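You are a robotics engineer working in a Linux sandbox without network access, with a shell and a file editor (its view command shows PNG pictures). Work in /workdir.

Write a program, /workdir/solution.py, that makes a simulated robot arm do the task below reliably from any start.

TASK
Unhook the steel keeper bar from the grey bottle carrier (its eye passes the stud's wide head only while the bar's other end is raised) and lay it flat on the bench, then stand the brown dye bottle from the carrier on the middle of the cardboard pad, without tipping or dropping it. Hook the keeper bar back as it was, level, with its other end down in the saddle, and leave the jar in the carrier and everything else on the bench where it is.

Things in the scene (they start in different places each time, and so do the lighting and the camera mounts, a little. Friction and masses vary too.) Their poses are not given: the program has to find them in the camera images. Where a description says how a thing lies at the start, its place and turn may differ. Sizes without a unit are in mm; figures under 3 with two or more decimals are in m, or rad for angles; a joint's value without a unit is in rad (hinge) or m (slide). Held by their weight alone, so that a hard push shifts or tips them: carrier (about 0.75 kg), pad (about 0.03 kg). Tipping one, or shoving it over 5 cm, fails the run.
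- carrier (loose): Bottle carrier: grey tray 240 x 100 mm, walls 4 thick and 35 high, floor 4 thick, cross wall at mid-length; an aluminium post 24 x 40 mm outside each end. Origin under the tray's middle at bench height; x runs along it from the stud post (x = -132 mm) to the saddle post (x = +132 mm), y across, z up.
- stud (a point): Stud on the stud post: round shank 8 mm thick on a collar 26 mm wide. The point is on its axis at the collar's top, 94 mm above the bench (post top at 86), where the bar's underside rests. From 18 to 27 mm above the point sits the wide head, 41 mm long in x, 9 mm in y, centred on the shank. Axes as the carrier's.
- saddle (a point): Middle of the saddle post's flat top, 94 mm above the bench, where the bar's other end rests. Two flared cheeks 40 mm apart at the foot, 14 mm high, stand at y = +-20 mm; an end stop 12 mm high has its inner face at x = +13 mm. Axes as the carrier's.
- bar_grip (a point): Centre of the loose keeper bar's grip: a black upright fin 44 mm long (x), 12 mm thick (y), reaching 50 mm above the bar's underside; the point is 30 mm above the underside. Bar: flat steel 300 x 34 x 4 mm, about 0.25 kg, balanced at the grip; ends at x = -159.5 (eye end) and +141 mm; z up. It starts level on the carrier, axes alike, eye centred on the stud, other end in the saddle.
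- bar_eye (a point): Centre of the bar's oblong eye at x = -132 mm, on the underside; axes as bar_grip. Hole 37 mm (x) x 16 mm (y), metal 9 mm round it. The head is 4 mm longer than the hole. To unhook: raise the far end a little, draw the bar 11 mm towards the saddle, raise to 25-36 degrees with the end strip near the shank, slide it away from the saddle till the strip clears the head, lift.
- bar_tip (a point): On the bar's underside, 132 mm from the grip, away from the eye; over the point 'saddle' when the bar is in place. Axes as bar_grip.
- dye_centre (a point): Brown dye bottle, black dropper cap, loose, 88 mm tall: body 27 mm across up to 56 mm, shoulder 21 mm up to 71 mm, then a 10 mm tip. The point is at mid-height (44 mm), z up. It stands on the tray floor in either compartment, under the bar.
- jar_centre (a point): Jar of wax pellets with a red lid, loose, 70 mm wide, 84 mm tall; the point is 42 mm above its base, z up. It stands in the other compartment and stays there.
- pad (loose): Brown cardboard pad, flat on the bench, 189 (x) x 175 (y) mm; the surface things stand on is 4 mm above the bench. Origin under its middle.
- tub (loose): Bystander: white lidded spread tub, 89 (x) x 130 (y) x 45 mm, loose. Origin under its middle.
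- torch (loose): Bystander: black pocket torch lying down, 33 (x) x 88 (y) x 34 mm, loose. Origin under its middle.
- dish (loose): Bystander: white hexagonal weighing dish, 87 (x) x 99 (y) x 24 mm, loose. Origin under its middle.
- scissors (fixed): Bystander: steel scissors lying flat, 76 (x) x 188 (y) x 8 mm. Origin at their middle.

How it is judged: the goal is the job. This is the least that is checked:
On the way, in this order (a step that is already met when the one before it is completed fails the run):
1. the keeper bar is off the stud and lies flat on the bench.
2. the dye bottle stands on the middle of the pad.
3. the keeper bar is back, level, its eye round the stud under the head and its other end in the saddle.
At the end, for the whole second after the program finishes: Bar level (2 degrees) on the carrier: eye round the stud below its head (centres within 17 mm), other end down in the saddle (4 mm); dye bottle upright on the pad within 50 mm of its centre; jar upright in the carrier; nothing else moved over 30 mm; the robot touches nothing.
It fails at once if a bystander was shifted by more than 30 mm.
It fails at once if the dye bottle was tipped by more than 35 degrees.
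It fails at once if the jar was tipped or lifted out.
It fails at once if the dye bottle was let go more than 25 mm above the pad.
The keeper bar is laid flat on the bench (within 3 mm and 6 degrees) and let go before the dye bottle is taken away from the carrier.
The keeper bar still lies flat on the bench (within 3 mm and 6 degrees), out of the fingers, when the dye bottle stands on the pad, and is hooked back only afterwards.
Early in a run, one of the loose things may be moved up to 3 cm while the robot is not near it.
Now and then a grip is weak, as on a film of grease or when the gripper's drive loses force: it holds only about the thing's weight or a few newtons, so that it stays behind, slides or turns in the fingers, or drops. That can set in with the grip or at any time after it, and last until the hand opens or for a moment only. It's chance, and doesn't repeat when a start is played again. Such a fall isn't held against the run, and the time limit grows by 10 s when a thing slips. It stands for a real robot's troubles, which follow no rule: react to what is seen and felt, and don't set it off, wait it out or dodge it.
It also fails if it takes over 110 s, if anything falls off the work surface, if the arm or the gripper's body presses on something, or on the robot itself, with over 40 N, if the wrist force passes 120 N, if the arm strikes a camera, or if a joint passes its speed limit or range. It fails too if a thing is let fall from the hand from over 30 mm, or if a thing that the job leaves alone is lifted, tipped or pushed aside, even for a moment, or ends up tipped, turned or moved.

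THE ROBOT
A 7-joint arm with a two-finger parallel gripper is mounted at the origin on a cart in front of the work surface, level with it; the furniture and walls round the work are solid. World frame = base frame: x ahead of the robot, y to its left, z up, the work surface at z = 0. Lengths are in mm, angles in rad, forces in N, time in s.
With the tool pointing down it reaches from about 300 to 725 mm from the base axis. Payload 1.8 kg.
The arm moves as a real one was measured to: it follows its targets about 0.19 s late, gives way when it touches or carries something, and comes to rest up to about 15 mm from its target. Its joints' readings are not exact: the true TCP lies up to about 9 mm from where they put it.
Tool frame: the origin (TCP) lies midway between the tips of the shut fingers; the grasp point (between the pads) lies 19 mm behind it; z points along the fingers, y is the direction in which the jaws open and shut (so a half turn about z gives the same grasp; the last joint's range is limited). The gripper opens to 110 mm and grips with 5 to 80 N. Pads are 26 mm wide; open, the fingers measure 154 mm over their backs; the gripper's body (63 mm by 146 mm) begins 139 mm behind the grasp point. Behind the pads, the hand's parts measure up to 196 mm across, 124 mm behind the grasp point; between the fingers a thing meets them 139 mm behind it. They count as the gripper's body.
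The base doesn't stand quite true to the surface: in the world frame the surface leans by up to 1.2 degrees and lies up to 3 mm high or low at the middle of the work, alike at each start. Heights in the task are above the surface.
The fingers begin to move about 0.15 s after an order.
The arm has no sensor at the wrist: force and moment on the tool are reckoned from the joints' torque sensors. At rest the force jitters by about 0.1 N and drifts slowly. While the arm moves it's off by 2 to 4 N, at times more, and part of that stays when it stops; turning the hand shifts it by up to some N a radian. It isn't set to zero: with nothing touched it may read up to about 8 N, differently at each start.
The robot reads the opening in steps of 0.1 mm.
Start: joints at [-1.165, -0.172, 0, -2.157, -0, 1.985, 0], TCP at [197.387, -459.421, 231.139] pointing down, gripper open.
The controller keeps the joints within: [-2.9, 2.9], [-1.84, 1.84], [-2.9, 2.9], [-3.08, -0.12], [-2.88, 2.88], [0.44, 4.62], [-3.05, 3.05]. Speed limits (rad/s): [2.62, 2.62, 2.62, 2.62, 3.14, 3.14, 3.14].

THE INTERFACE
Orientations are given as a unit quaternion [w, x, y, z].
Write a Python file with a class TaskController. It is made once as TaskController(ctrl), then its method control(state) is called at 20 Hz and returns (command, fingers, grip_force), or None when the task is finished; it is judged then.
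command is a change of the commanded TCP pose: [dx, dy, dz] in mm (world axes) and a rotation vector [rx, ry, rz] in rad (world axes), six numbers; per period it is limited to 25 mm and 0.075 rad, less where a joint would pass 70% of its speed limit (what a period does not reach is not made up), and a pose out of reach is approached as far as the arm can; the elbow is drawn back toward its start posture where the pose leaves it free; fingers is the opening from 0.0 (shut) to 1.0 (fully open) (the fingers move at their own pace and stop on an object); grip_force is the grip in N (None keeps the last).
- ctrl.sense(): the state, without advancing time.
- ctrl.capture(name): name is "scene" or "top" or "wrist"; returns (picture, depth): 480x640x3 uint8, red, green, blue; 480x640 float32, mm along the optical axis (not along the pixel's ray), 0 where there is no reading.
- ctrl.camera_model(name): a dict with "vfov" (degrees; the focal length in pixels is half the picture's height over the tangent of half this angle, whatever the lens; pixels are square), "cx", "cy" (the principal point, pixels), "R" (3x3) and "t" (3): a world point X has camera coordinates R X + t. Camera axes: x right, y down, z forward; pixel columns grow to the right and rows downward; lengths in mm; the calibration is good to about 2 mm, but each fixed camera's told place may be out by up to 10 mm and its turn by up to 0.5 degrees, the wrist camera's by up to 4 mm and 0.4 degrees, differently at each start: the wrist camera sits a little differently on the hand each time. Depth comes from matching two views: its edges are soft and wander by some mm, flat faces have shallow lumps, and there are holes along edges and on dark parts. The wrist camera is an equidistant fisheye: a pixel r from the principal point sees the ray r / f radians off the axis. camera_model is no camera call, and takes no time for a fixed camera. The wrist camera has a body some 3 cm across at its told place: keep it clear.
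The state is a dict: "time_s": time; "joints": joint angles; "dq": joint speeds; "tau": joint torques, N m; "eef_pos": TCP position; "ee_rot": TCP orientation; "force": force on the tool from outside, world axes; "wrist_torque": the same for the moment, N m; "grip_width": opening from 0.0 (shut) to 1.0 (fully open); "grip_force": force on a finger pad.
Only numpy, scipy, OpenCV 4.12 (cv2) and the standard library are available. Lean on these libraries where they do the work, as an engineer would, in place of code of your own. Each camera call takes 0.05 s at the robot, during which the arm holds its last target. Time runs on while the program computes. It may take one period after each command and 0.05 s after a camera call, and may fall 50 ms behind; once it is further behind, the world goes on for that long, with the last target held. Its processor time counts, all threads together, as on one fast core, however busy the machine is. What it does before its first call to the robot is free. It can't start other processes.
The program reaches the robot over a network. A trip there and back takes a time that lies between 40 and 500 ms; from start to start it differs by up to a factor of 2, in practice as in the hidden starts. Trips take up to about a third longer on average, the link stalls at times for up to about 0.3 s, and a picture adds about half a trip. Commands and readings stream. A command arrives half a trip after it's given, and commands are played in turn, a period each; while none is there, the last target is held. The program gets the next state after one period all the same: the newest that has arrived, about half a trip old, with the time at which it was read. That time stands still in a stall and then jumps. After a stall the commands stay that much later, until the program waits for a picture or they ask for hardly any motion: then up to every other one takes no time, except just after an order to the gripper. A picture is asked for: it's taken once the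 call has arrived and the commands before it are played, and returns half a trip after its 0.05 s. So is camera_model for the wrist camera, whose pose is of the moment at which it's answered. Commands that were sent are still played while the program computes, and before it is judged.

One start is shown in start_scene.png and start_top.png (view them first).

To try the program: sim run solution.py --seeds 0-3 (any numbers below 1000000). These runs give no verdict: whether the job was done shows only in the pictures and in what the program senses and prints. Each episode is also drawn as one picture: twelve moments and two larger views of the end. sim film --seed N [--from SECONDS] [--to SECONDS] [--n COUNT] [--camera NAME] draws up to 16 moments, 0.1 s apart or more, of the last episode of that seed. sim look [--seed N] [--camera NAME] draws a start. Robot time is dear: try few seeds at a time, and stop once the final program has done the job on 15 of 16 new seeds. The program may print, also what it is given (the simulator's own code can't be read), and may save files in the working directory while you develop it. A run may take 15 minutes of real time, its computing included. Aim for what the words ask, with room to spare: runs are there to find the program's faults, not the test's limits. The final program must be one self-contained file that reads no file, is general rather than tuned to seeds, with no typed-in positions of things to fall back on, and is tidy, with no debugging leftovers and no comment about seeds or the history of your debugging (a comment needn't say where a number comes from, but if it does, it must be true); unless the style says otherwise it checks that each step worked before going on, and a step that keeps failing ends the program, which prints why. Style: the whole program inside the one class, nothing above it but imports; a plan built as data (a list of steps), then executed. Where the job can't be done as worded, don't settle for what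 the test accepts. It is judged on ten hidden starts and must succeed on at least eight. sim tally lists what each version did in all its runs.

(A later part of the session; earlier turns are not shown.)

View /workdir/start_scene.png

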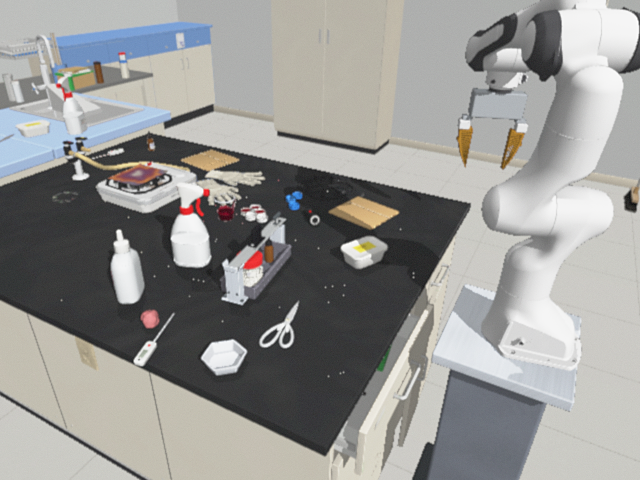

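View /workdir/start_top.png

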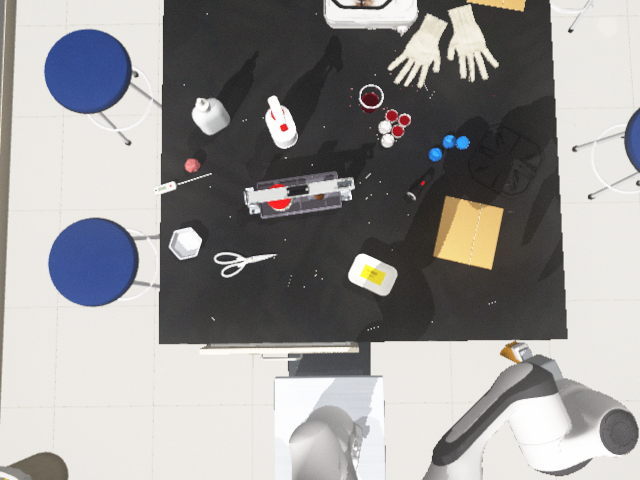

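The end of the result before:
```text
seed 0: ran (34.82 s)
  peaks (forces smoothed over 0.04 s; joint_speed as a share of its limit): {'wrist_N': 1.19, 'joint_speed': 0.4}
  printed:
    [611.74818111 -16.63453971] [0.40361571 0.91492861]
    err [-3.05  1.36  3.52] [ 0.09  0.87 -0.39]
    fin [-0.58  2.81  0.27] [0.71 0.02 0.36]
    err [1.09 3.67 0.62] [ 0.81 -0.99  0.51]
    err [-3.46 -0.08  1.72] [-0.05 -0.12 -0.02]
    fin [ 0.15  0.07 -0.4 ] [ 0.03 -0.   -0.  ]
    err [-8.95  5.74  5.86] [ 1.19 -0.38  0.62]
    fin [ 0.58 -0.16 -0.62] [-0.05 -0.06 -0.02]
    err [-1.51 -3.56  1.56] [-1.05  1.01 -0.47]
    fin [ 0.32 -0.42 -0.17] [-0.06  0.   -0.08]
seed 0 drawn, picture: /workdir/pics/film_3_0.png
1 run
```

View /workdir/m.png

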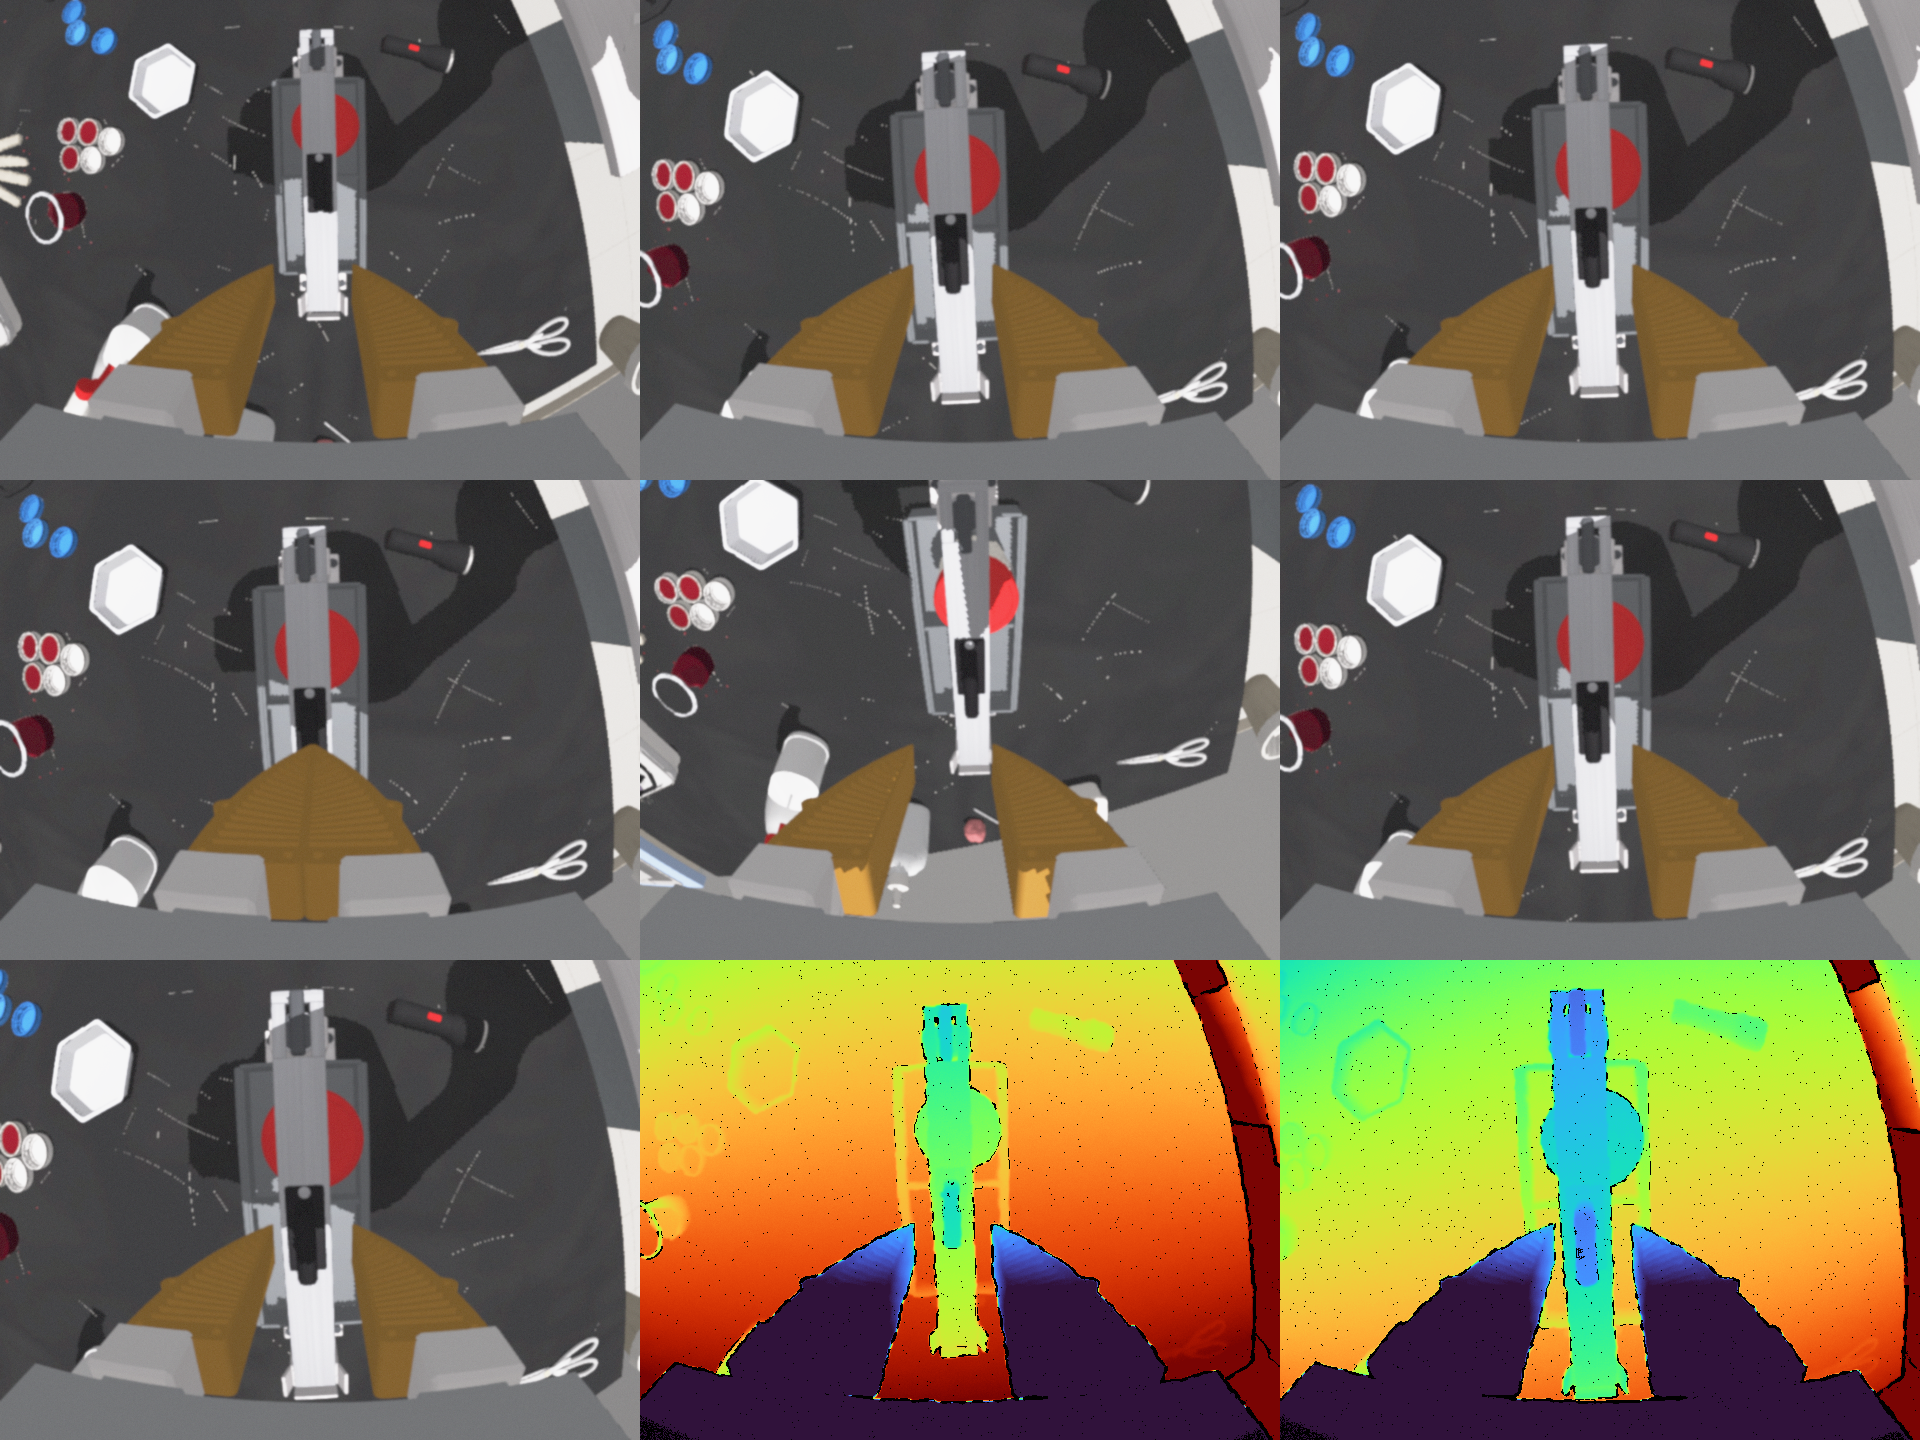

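```bash
cd /workdir; cat > u.py <<'E'
import pickle,numpy as np,cv2,sys
from scipy.spatial.transform import Rotation as Ro
np.set_printoptions(precision=2,suppress=True,linewidth=200)
def Q(q): return Ro.from_quat([*q[1:],q[0]])
def cloud(d,m,fish=True):
    f=240/np.tan(np.radians(m['vfov']/2)); v,u=np.mgrid[:480,:640]
    x,y=(u-m['cx'])/f,(v-m['cy'])/f
    if fish:
        r=np.hypot(x,y); k=np.tan(r)/r; x,y=x*k,y*k
    return (np.stack([x*d,y*d,d],-1)-m['t'])@m['R']
def plot(series,W=1800,H=260,name='p.png'):
    out=[]
    for title,t,Y in series:
        im=np.full((H,W,3),255,'u1'); Y=np.asarray(Y).reshape(len(t),-1); lo,hi=Y.min(),Y.max()+1e-9; t=np.asarray(t)
        X=(t-t[0])/(t[-1]-t[0])*(W-60)+50
        for s in range(int(t[0])+1,int(t[-1])+1):
            x=int((s-t[0])/(t[-1]-t[0])*(W-60)+50); cv2.line(im,(x,0),(x,H),(225,)*3); 
            if (t[-1]-t[0])<45 or s%2==0: cv2.putText(im,str(s),(x,H-3),0,.35,(0,0,0))
        st=10**np.floor(np.log10((hi-lo)/2)); st*=2 if (hi-lo)/st>10 else 1
        for g in np.arange(np.ceil(lo/st)*st,hi,st):
            y=int(H-15-(g-lo)/(hi-lo)*(H-30)); cv2.line(im,(50,y),(W,y),(215,)*3); cv2.putText(im,'%.3g'%round(g,6),(2,y+4),0,.4,(0,0,0))
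        for j in range(Y.shape[1]):
            cv2.polylines(im,[np.c_[X,H-15-(Y[:,j]-lo)/(hi-lo)*(H-30)].astype('i4')],False,[(0,0,255),(0,160,0),(255,0,0),(0,0,0),(200,0,200),(0,180,220),(200,180,0)][j],1,cv2.LINE_AA)
        cv2.putText(im,title,(60,14),0,.5,(0,0,0)); out.append(im)
    cv2.imwrite(name,np.vstack(out))
E
cat > v3.py <<'E'
from u import *
log,pics=pickle.load(open('d/ex0.pk','rb'))
t=np.array([l[0]['time_s'] for l in log]); p=np.array([l[0]['eef_pos'] for l in log]); c=np.array([l[1] for l in log])
er=np.degrees([(Q(l[0]['ee_rot'])*Ro.from_quat(l[2]).inv()).as_rotvec() for l in log])
F=np.array([l[0]['force'] for l in log]); q=np.array([l[0]['joints'] for l in log]);dq=np.array([l[0]['dq'] for l in log])
k=(t>11)&(t<23); c0=c[k][0]
plot([('err',t,np.clip(p-c,-15,15)),('rot',t,np.clip(er,-3,3)),('F',t,F),('small',t[k],np.c_[p[k]-p[k][0],c[k]-c0]),('dq',t[k],(q[k]-q[k][0])*1000)])
o=[x for x in pics if x[0]=='wrist'];row=[]
for x in (o[2],o[6],o[4]):
    W=cloud(x[2],x[3]); z=W[...,2]
    zc=cv2.applyColorMap(np.clip((z-80)*5,0,255).astype('u1'),cv2.COLORMAP_TURBO);zc[x[2]==0]=0
    for a in (x[1][...,::-1],zc): row.append(cv2.resize(a[0:445,260:370],None,fx=3,fy=3,interpolation=cv2.INTER_NEAREST))
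cv2.imwrite('m.png',np.hstack(row))
E
python3 v3.py
```

View /workdir/m.png

View /workdir/p.png

View /workdir/pics/film_3_0.png

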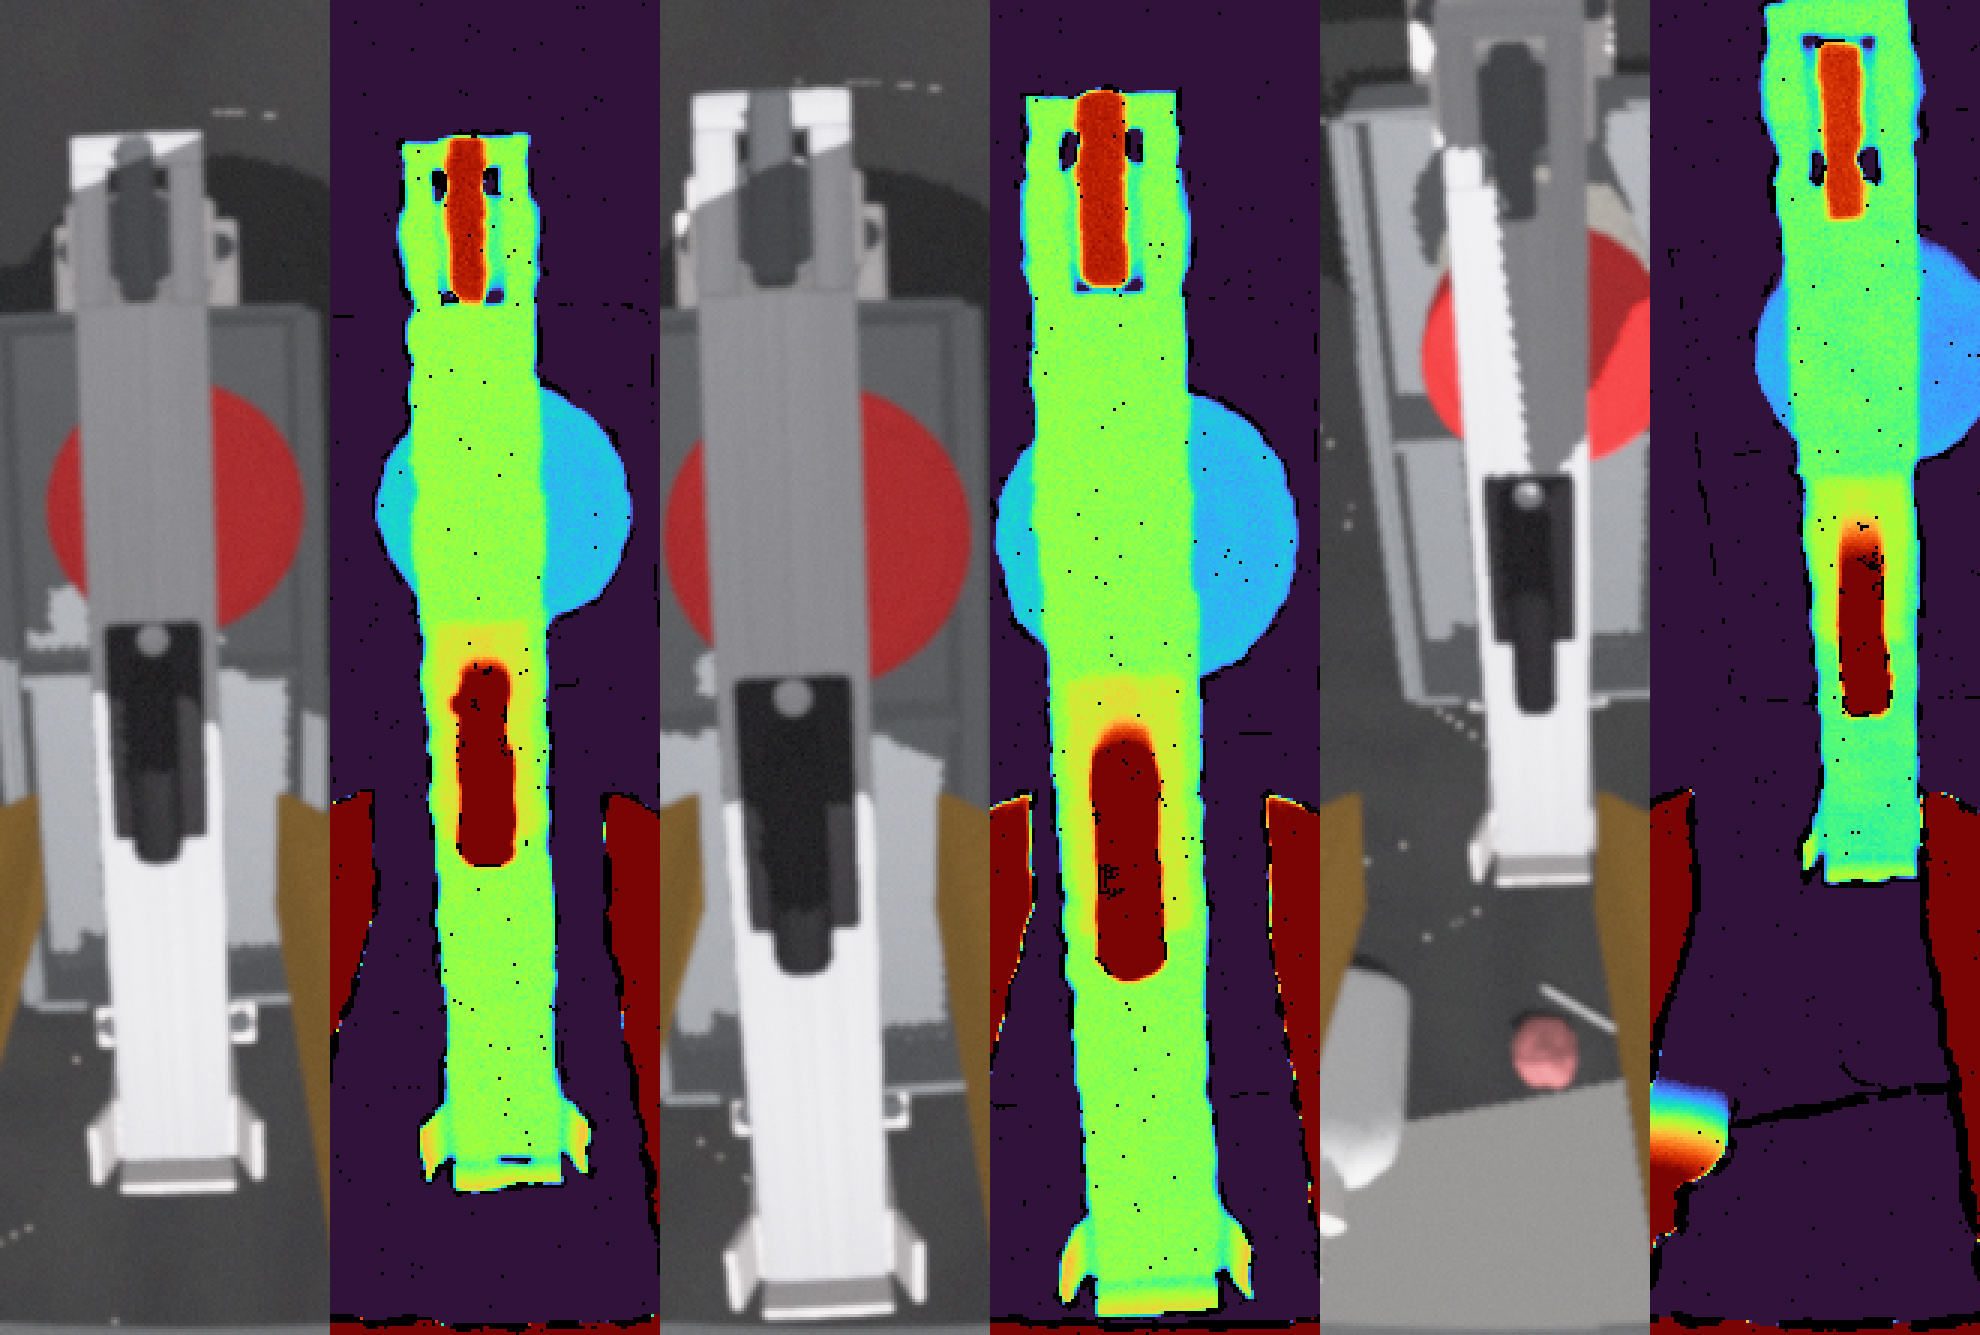

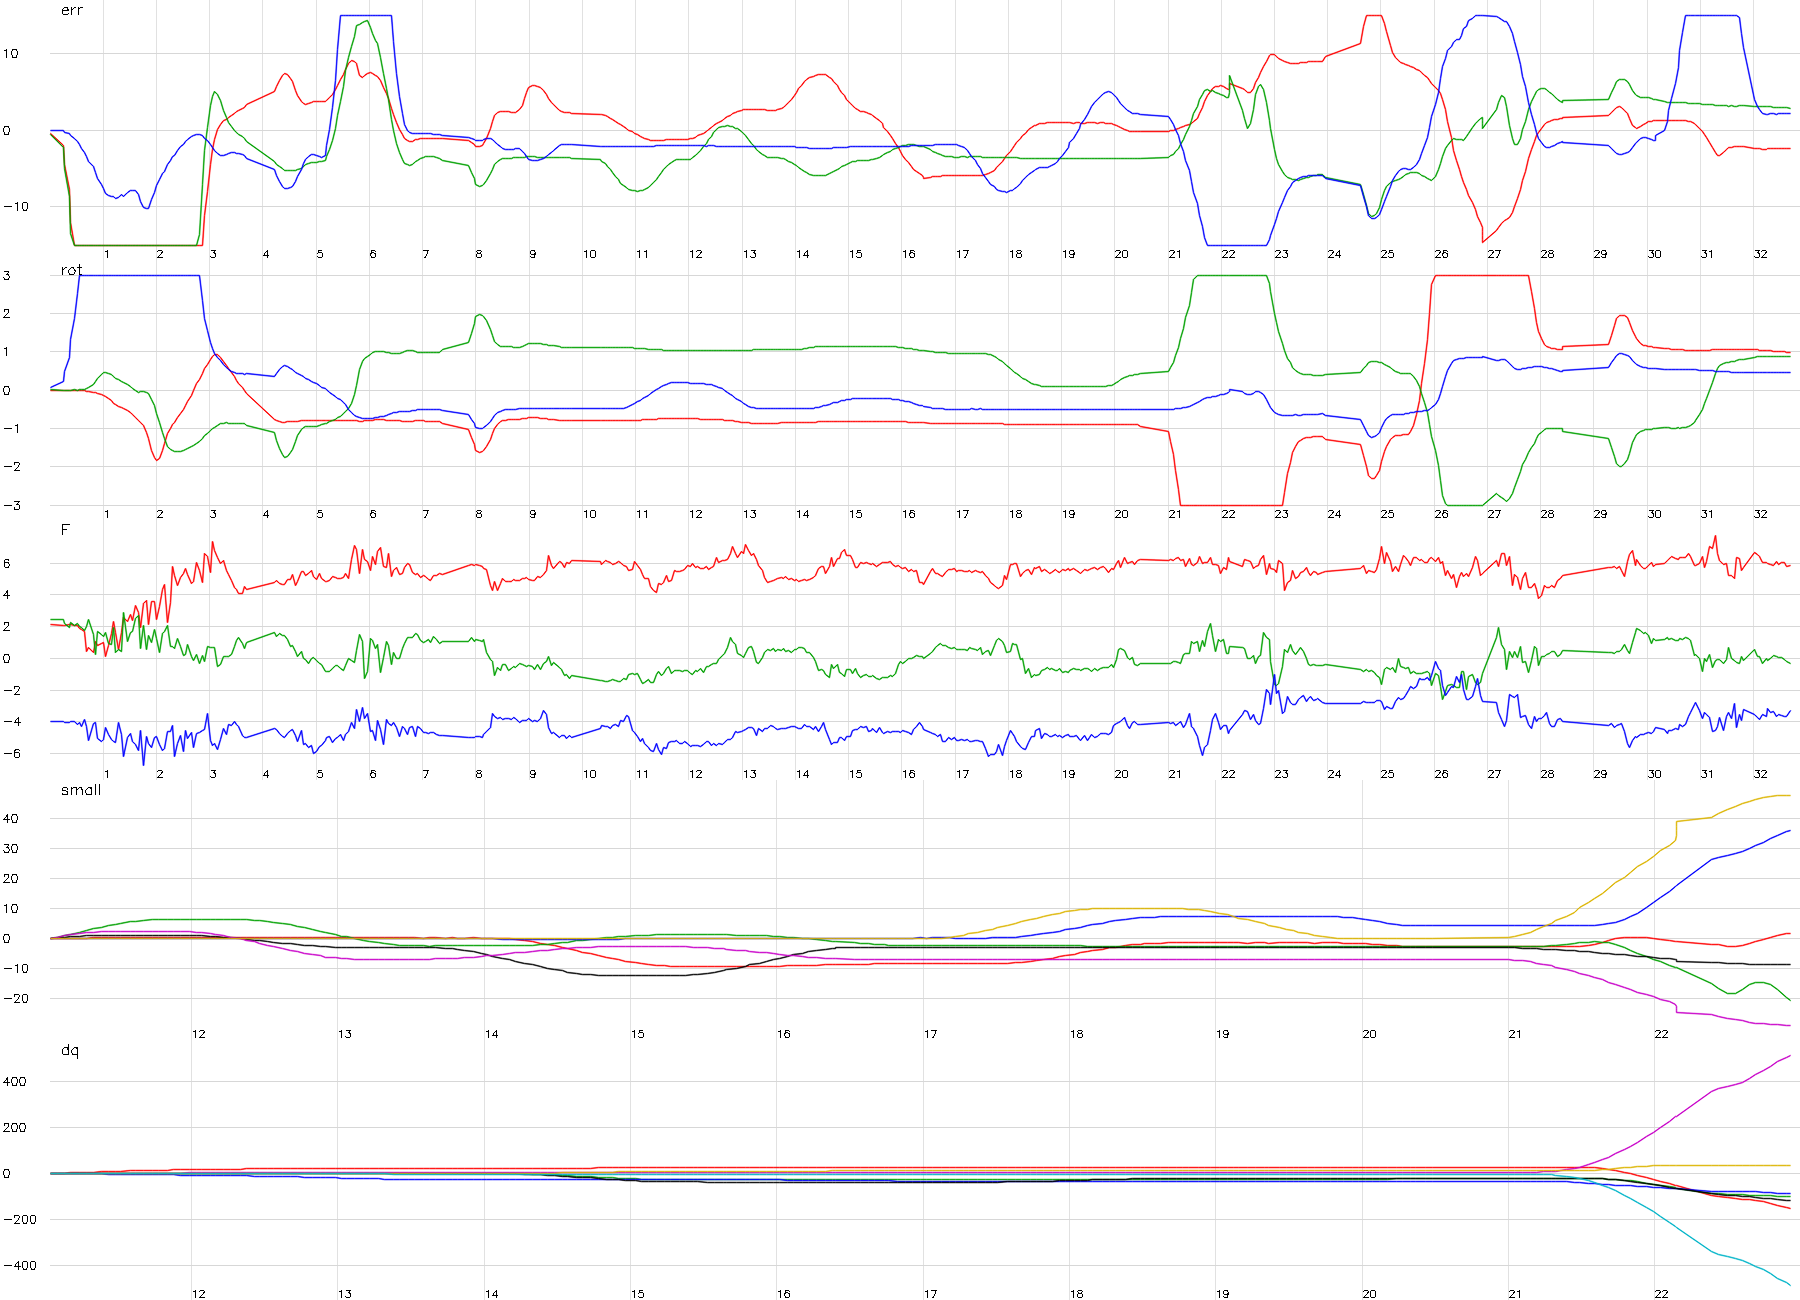

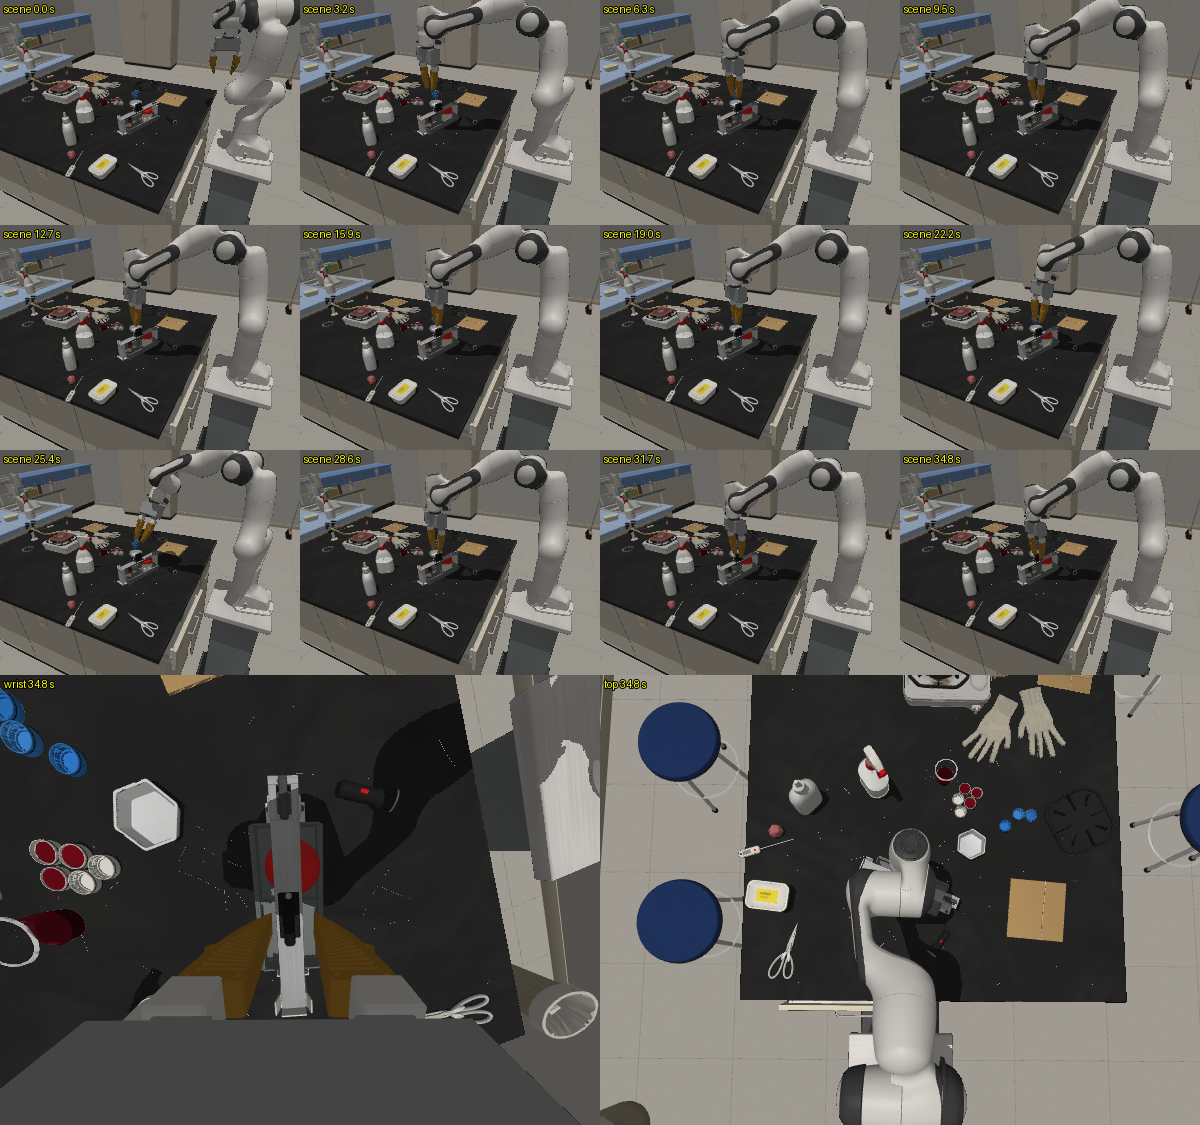

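```bash
cd /workdir; cat >> u.py <<'E'
DH=[(0,333,0),(0,0,-1),(0,316,1),(82.5,0,1),(-82.5,384,-1),(0,0,1),(88,0,1)]
def flange(q):
    T=np.eye(4);Z=[];O=[]
    for (a,d,k),x in zip(DH,q):
        ca,sa=(1,0) if k==0 else (0,k); c,s=np.cos(x),np.sin(x)
        T=T@np.array([[c,-s,0,a],[s*ca,c*ca,-sa,-d*sa],[s*sa,c*sa,ca,d*ca],[0,0,0,1]]);Z.append(T[:3,2]);O.append(T[:3,3])
    return T,np.array(Z),np.array(O)
E
cat > v4.py <<'E'
from u import *
log,pics=pickle.load(open('d/ex0.pk','rb'))
for l in log[::80]:
    s=l[0];T,_,_=flange(s['joints']);print(T[:3,:3].T@(s['eef_pos']-T[:3,3]),(Ro.from_matrix(T[:3,:3]).inv()*Q(s['ee_rot'])).as_rotvec()*57.296,s['joints'])
for x in pics:
    if x[0]=='wrist':
        st=x[4];m=x[3];Rt=Q(st['ee_rot']).as_matrix();print(st['time_s'],Rt.T@(-m['R'].T@m['t']-st['eef_pos']),Ro.from_matrix(Rt.T@m['R'].T).as_rotvec()*57.3)
t=np.array([l[0]['time_s'] for l in log]);print(np.diff(t).round(3)[:200])
E
python3 v4.py
```

```text
[ -0.   -0.  348.3] [ 0. -0.  0.] [-1.17 -0.17  0.   -2.16 -0.    1.99  0.  ]
[ -0.    0.  348.3] [-0. -0.  0.] [-0.26  0.22  0.33 -1.62 -0.09  1.83  2.07]
[ -0.    0.  348.3] [-0. -0.  0.] [-0.09  0.22  0.07 -1.83 -0.02  2.05  1.97]
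[ -0.    0.  348.3] [-0. -0.  0.] [-0.05  0.21  0.03 -1.85 -0.01  2.06  1.96]
[ -0.    0.  348.3] [-0. -0.  0.] [-0.04  0.18  0.02 -1.89 -0.01  2.07  1.96]
[ -0.    0.  348.3] [-0. -0.  0.] [-0.1   0.16 -0.01 -1.9   0.19  2.09  1.78]
[ -0.    0.  348.3] [-0. -0. -0.] [-0.28  0.08  0.04 -2.    0.47  2.08  1.5 ]
[ -0.    0.  348.3] [-0. -0.  0.] [-0.06  0.24  0.03 -1.85 -0.01  2.06  1.96]
4.1667 [  82.48    9.26 -222.37] [-11.19 -11.34  89.44]
7.8083 [  82.48    9.25 -222.37] [-11.19 -11.34  89.44]
10.2833 [  82.51    9.25 -222.37] [-11.19 -11.34  89.44]
20.95 [  82.49    9.26 -222.36] [-11.19 -11.34  89.44]
24.5667 [  82.5     9.25 -222.36] [-11.19 -11.33  89.44]
29.225 [  82.49    9.26 -222.37] [-11.19 -11.33  89.44]
33.1667 [  82.48    9.25 -222.37] [-11.19 -11.34  89.44]
[0.26 0.01 0.09 0.03 0.07 0.05 0.04 0.05 0.04 0.05 0.03 0.09 0.05 0.04 0.06 0.05 0.03 0.05 0.06 0.05 0.03 0.06 0.06 0.03 0.07 0.06 0.04 0.05 0.06 0.04 0.05 0.06 0.03 0.07 0.05 0.05 0.05 0.05 0.03
 0.07 0.05 0.05 0.03 0.06 0.06 0.04 0.05 0.04 0.07 0.04 0.06 0.04 0.06 0.05 0.04 0.06 0.04 0.04 0.06 0.05 0.06 0.05 0.04 0.05 0.06 0.05 0.04 0.06 0.05 0.04 0.52 0.04 0.06 0.04 0.05 0.05 0.06 0.03
 0.07 0.04 0.06 0.05 0.04 0.05 0.06 0.04 0.04 0.07 0.04 0.06 0.03 0.07 0.05 0.06 0.04 0.04 0.07 0.03 0.06 0.06 0.05 0.03 0.07 0.05 0.05 0.04 0.06 0.05 0.05 0.03 0.06 0.06 0.05 0.03 0.07 0.04 0.06
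 0.05 0.05 0.05 0.04 0.04 0.05 0.07 0.04 0.06 0.04 0.05 0.05 0.04 0.05 0.06 0.06 0.05 0.49 0.06 0.05 0.03 0.07 0.05 0.03 0.06 0.07 0.04 0.05 0.05 0.06 0.04 0.04 0.07 0.05 0.03 0.04 0.07 0.05 0.05
 0.04 0.03 0.07 0.05 0.05 0.05 0.06 0.05 0.05 0.05 0.03 0.   0.12 0.03 0.07 0.04 0.04 0.05 0.53 0.03 0.06 0.05 0.05 0.03 0.07 0.05 0.04 0.06 0.06 0.04 0.06 0.05 0.05 0.05 0.05 0.04 0.06 0.05 0.05
 0.05 0.05 0.05 0.03 0.07]
```

```bash
cd /workdir; cat >> u.py <<'E'
def fk(q):
    T,Z,O=flange(q); p=T[:3,3]+T[:3,2]*348.3
    return p,T[:3,:3],np.r_[np.cross(Z,p-O).T/1000,Z.T]
Q0=np.array([-1.165,-0.172,0,-2.157,0,1.985,0])
def cmdq(log,kn):
    q=log[0][0]['joints'].copy();out=[]
    for l in log:
        R=Ro.from_quat(l[2]).as_matrix()
        for it in range(3):
            p,Rc,J=fk(q);e=np.r_[(l[1]-p)/1000,Ro.from_matrix(R@Rc.T).as_rotvec()];Ji=np.linalg.pinv(J)
            q=q+Ji@e+(kn*(np.eye(7)-Ji@J)@(Q0-q) if it==0 else 0)
        out.append(q)
    return np.array(out)
E
cat > v5.py <<'E'
from u import *
log,pics=pickle.load(open('d/ex0.pk','rb'))
t=np.array([l[0]['time_s'] for l in log]);q=np.array([l[0]['joints'] for l in log])
S=[]
for kn in (0.03,0.05,0.1):
    qc=cmdq(log,kn);qs=np.r_[np.repeat(qc[:1],7,0),qc[:-7]]
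    S.append((str(kn),t,np.clip((q-qs)*1000,-40,40)))
S.append(('dq',t,np.clip([l[0]['dq'] for l in log],-.05,.05)))
plot(S,H=340)
E
python3 v5.py
```

View /workdir/p.png

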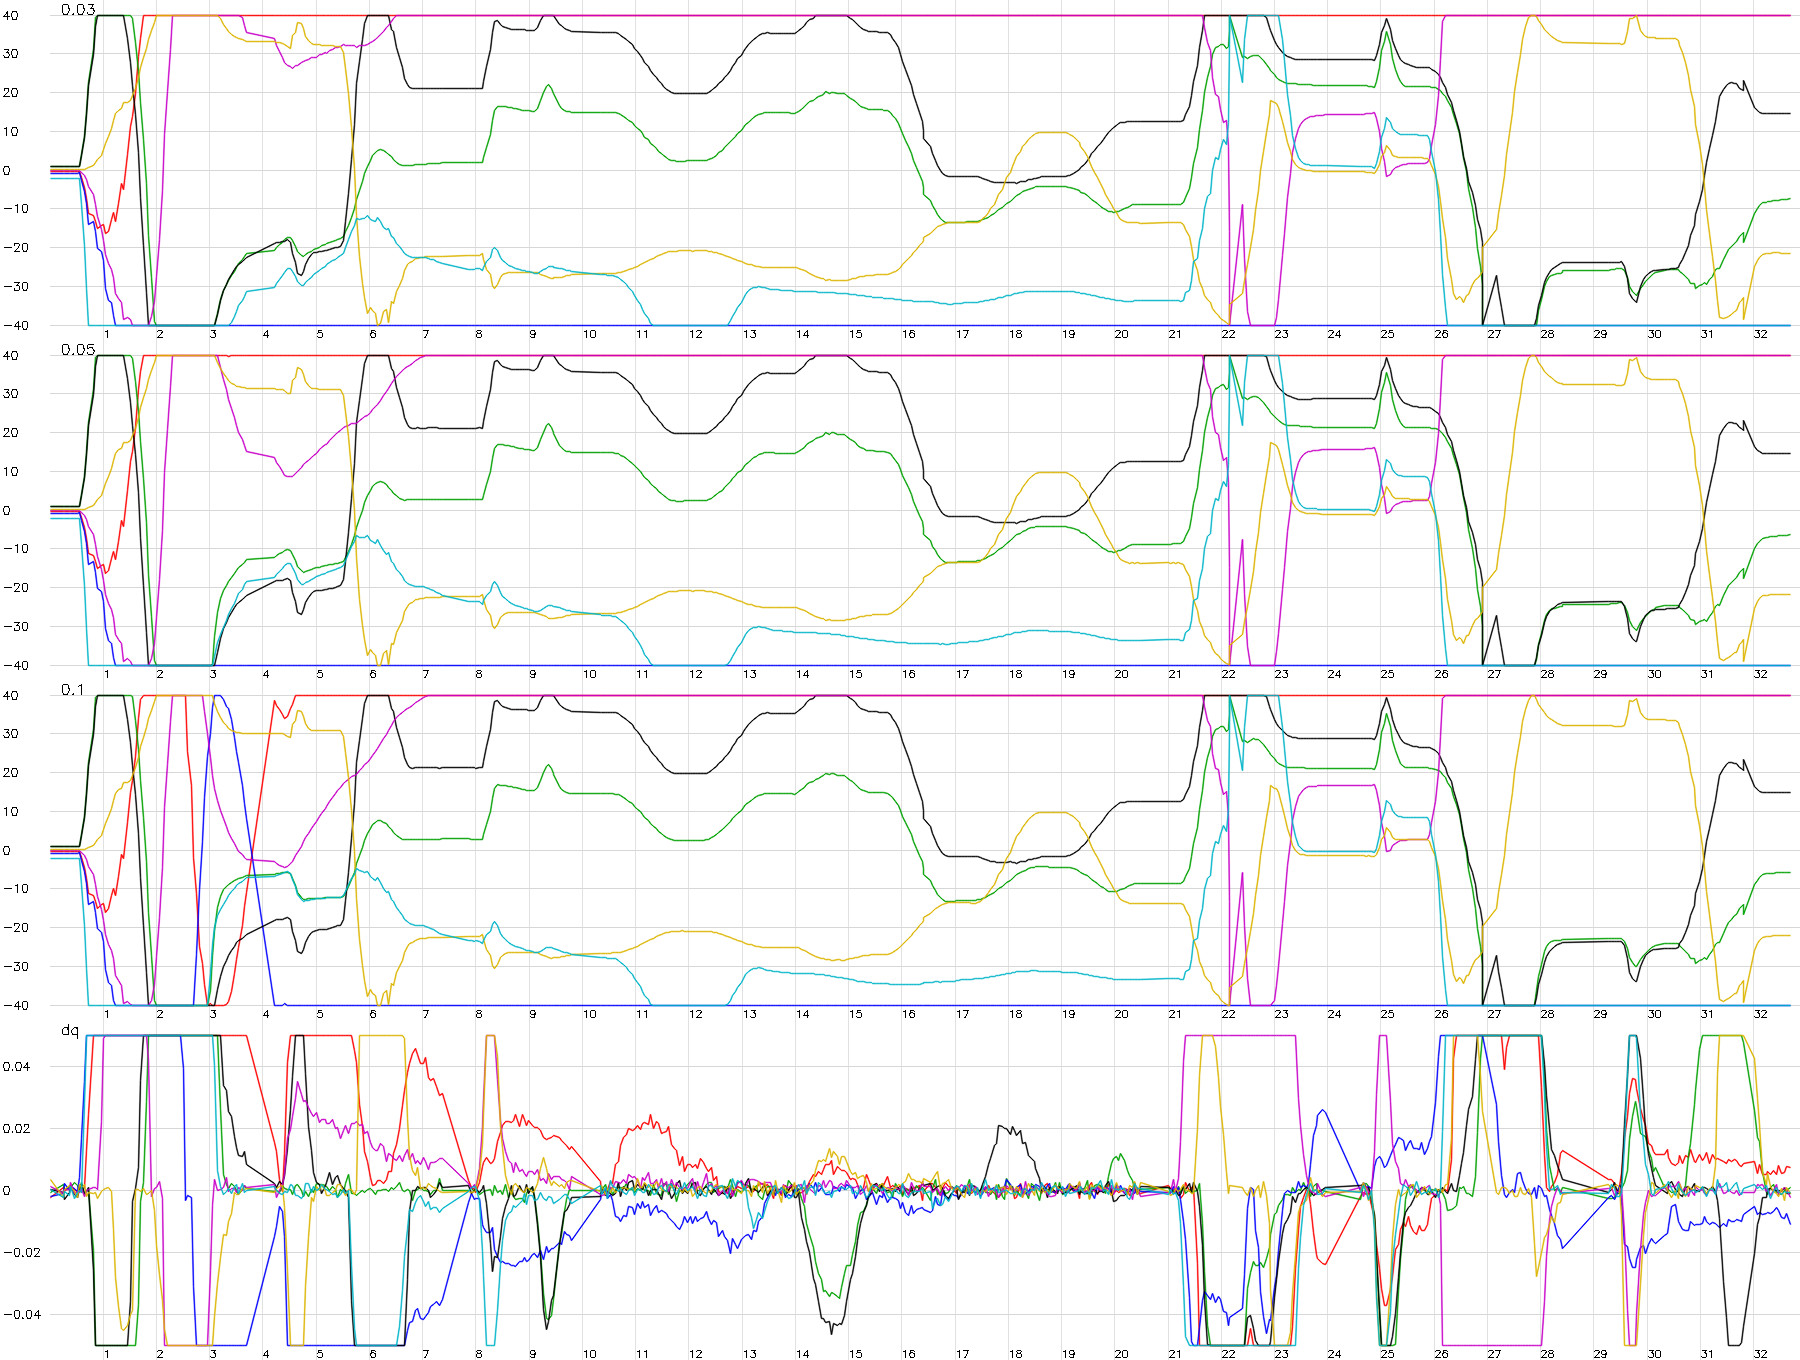

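```bash
cd /workdir; which gcc cc g++ clang; cat >> u.py <<'E'
def cmdq(log,kn,w=np.eye(7)[2]):
    q=log[0][0]['joints'].copy();out=[]
    for l in log:
        R=Ro.from_quat(l[2]).as_matrix()
        for it in range(3):
            p,Rc,J=fk(q);e=np.r_[(l[1]-p)/1000,Ro.from_matrix(R@Rc.T).as_rotvec()];Ji=np.linalg.pinv(J)
            q=q+Ji@e+(kn*(np.eye(7)-Ji@J)@(w*(Q0-q)) if it==0 else 0)
        out.append(q)
    return np.array(out)
E
cat > v5.py <<'E'
from u import *
log,pics=pickle.load(open('d/ex0.pk','rb'))
t=np.array([l[0]['time_s'] for l in log]);q=np.array([l[0]['joints'] for l in log]);dq=np.array([l[0]['dq'] for l in log])
S=[];Js=np.array([fk(x)[2] for x in q])
K=np.einsum('nij,i,nik->njk',Js,[750,750,750,15,15,15],Js)+np.diag([40,30,50,25,35,25,10])
D=np.einsum('nij,i,nik->njk',Js,[37,37,37,2,2,2],Js)+np.diag([4,6,5,5,3,2,1])
for kn in (0.05,0.1,0.2):
    qc=cmdq(log,kn);qs=np.r_[np.repeat(qc[:1],6,0),qc[:-6]]
    S.append((str(kn),t,np.clip(np.einsum('nij,nj->ni',K,qs-q)-np.einsum('nij,nj->ni',D,dq),-3,3)))
    if kn==.1: S.append(('q',t,np.c_[q[:,2],qs[:,2],q[:,0],qs[:,0]].clip(-.4,.6)))
plot(S,H=340)
E
python3 v5.py
```

View /workdir/p.png

```text
which: no gcc in (/usr/local/sbin:/usr/local/bin:/usr/sbin:/usr/bin:/sbin:/bin)
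which: no cc in (/usr/local/sbin:/usr/local/bin:/usr/sbin:/usr/bin:/sbin:/bin)
which: no g++ in (/usr/local/sbin:/usr/local/bin:/usr/sbin:/usr/bin:/sbin:/bin)
which: no clang in (/usr/local/sbin:/usr/local/bin:/usr/sbin:/usr/bin:/sbin:/bin)
```

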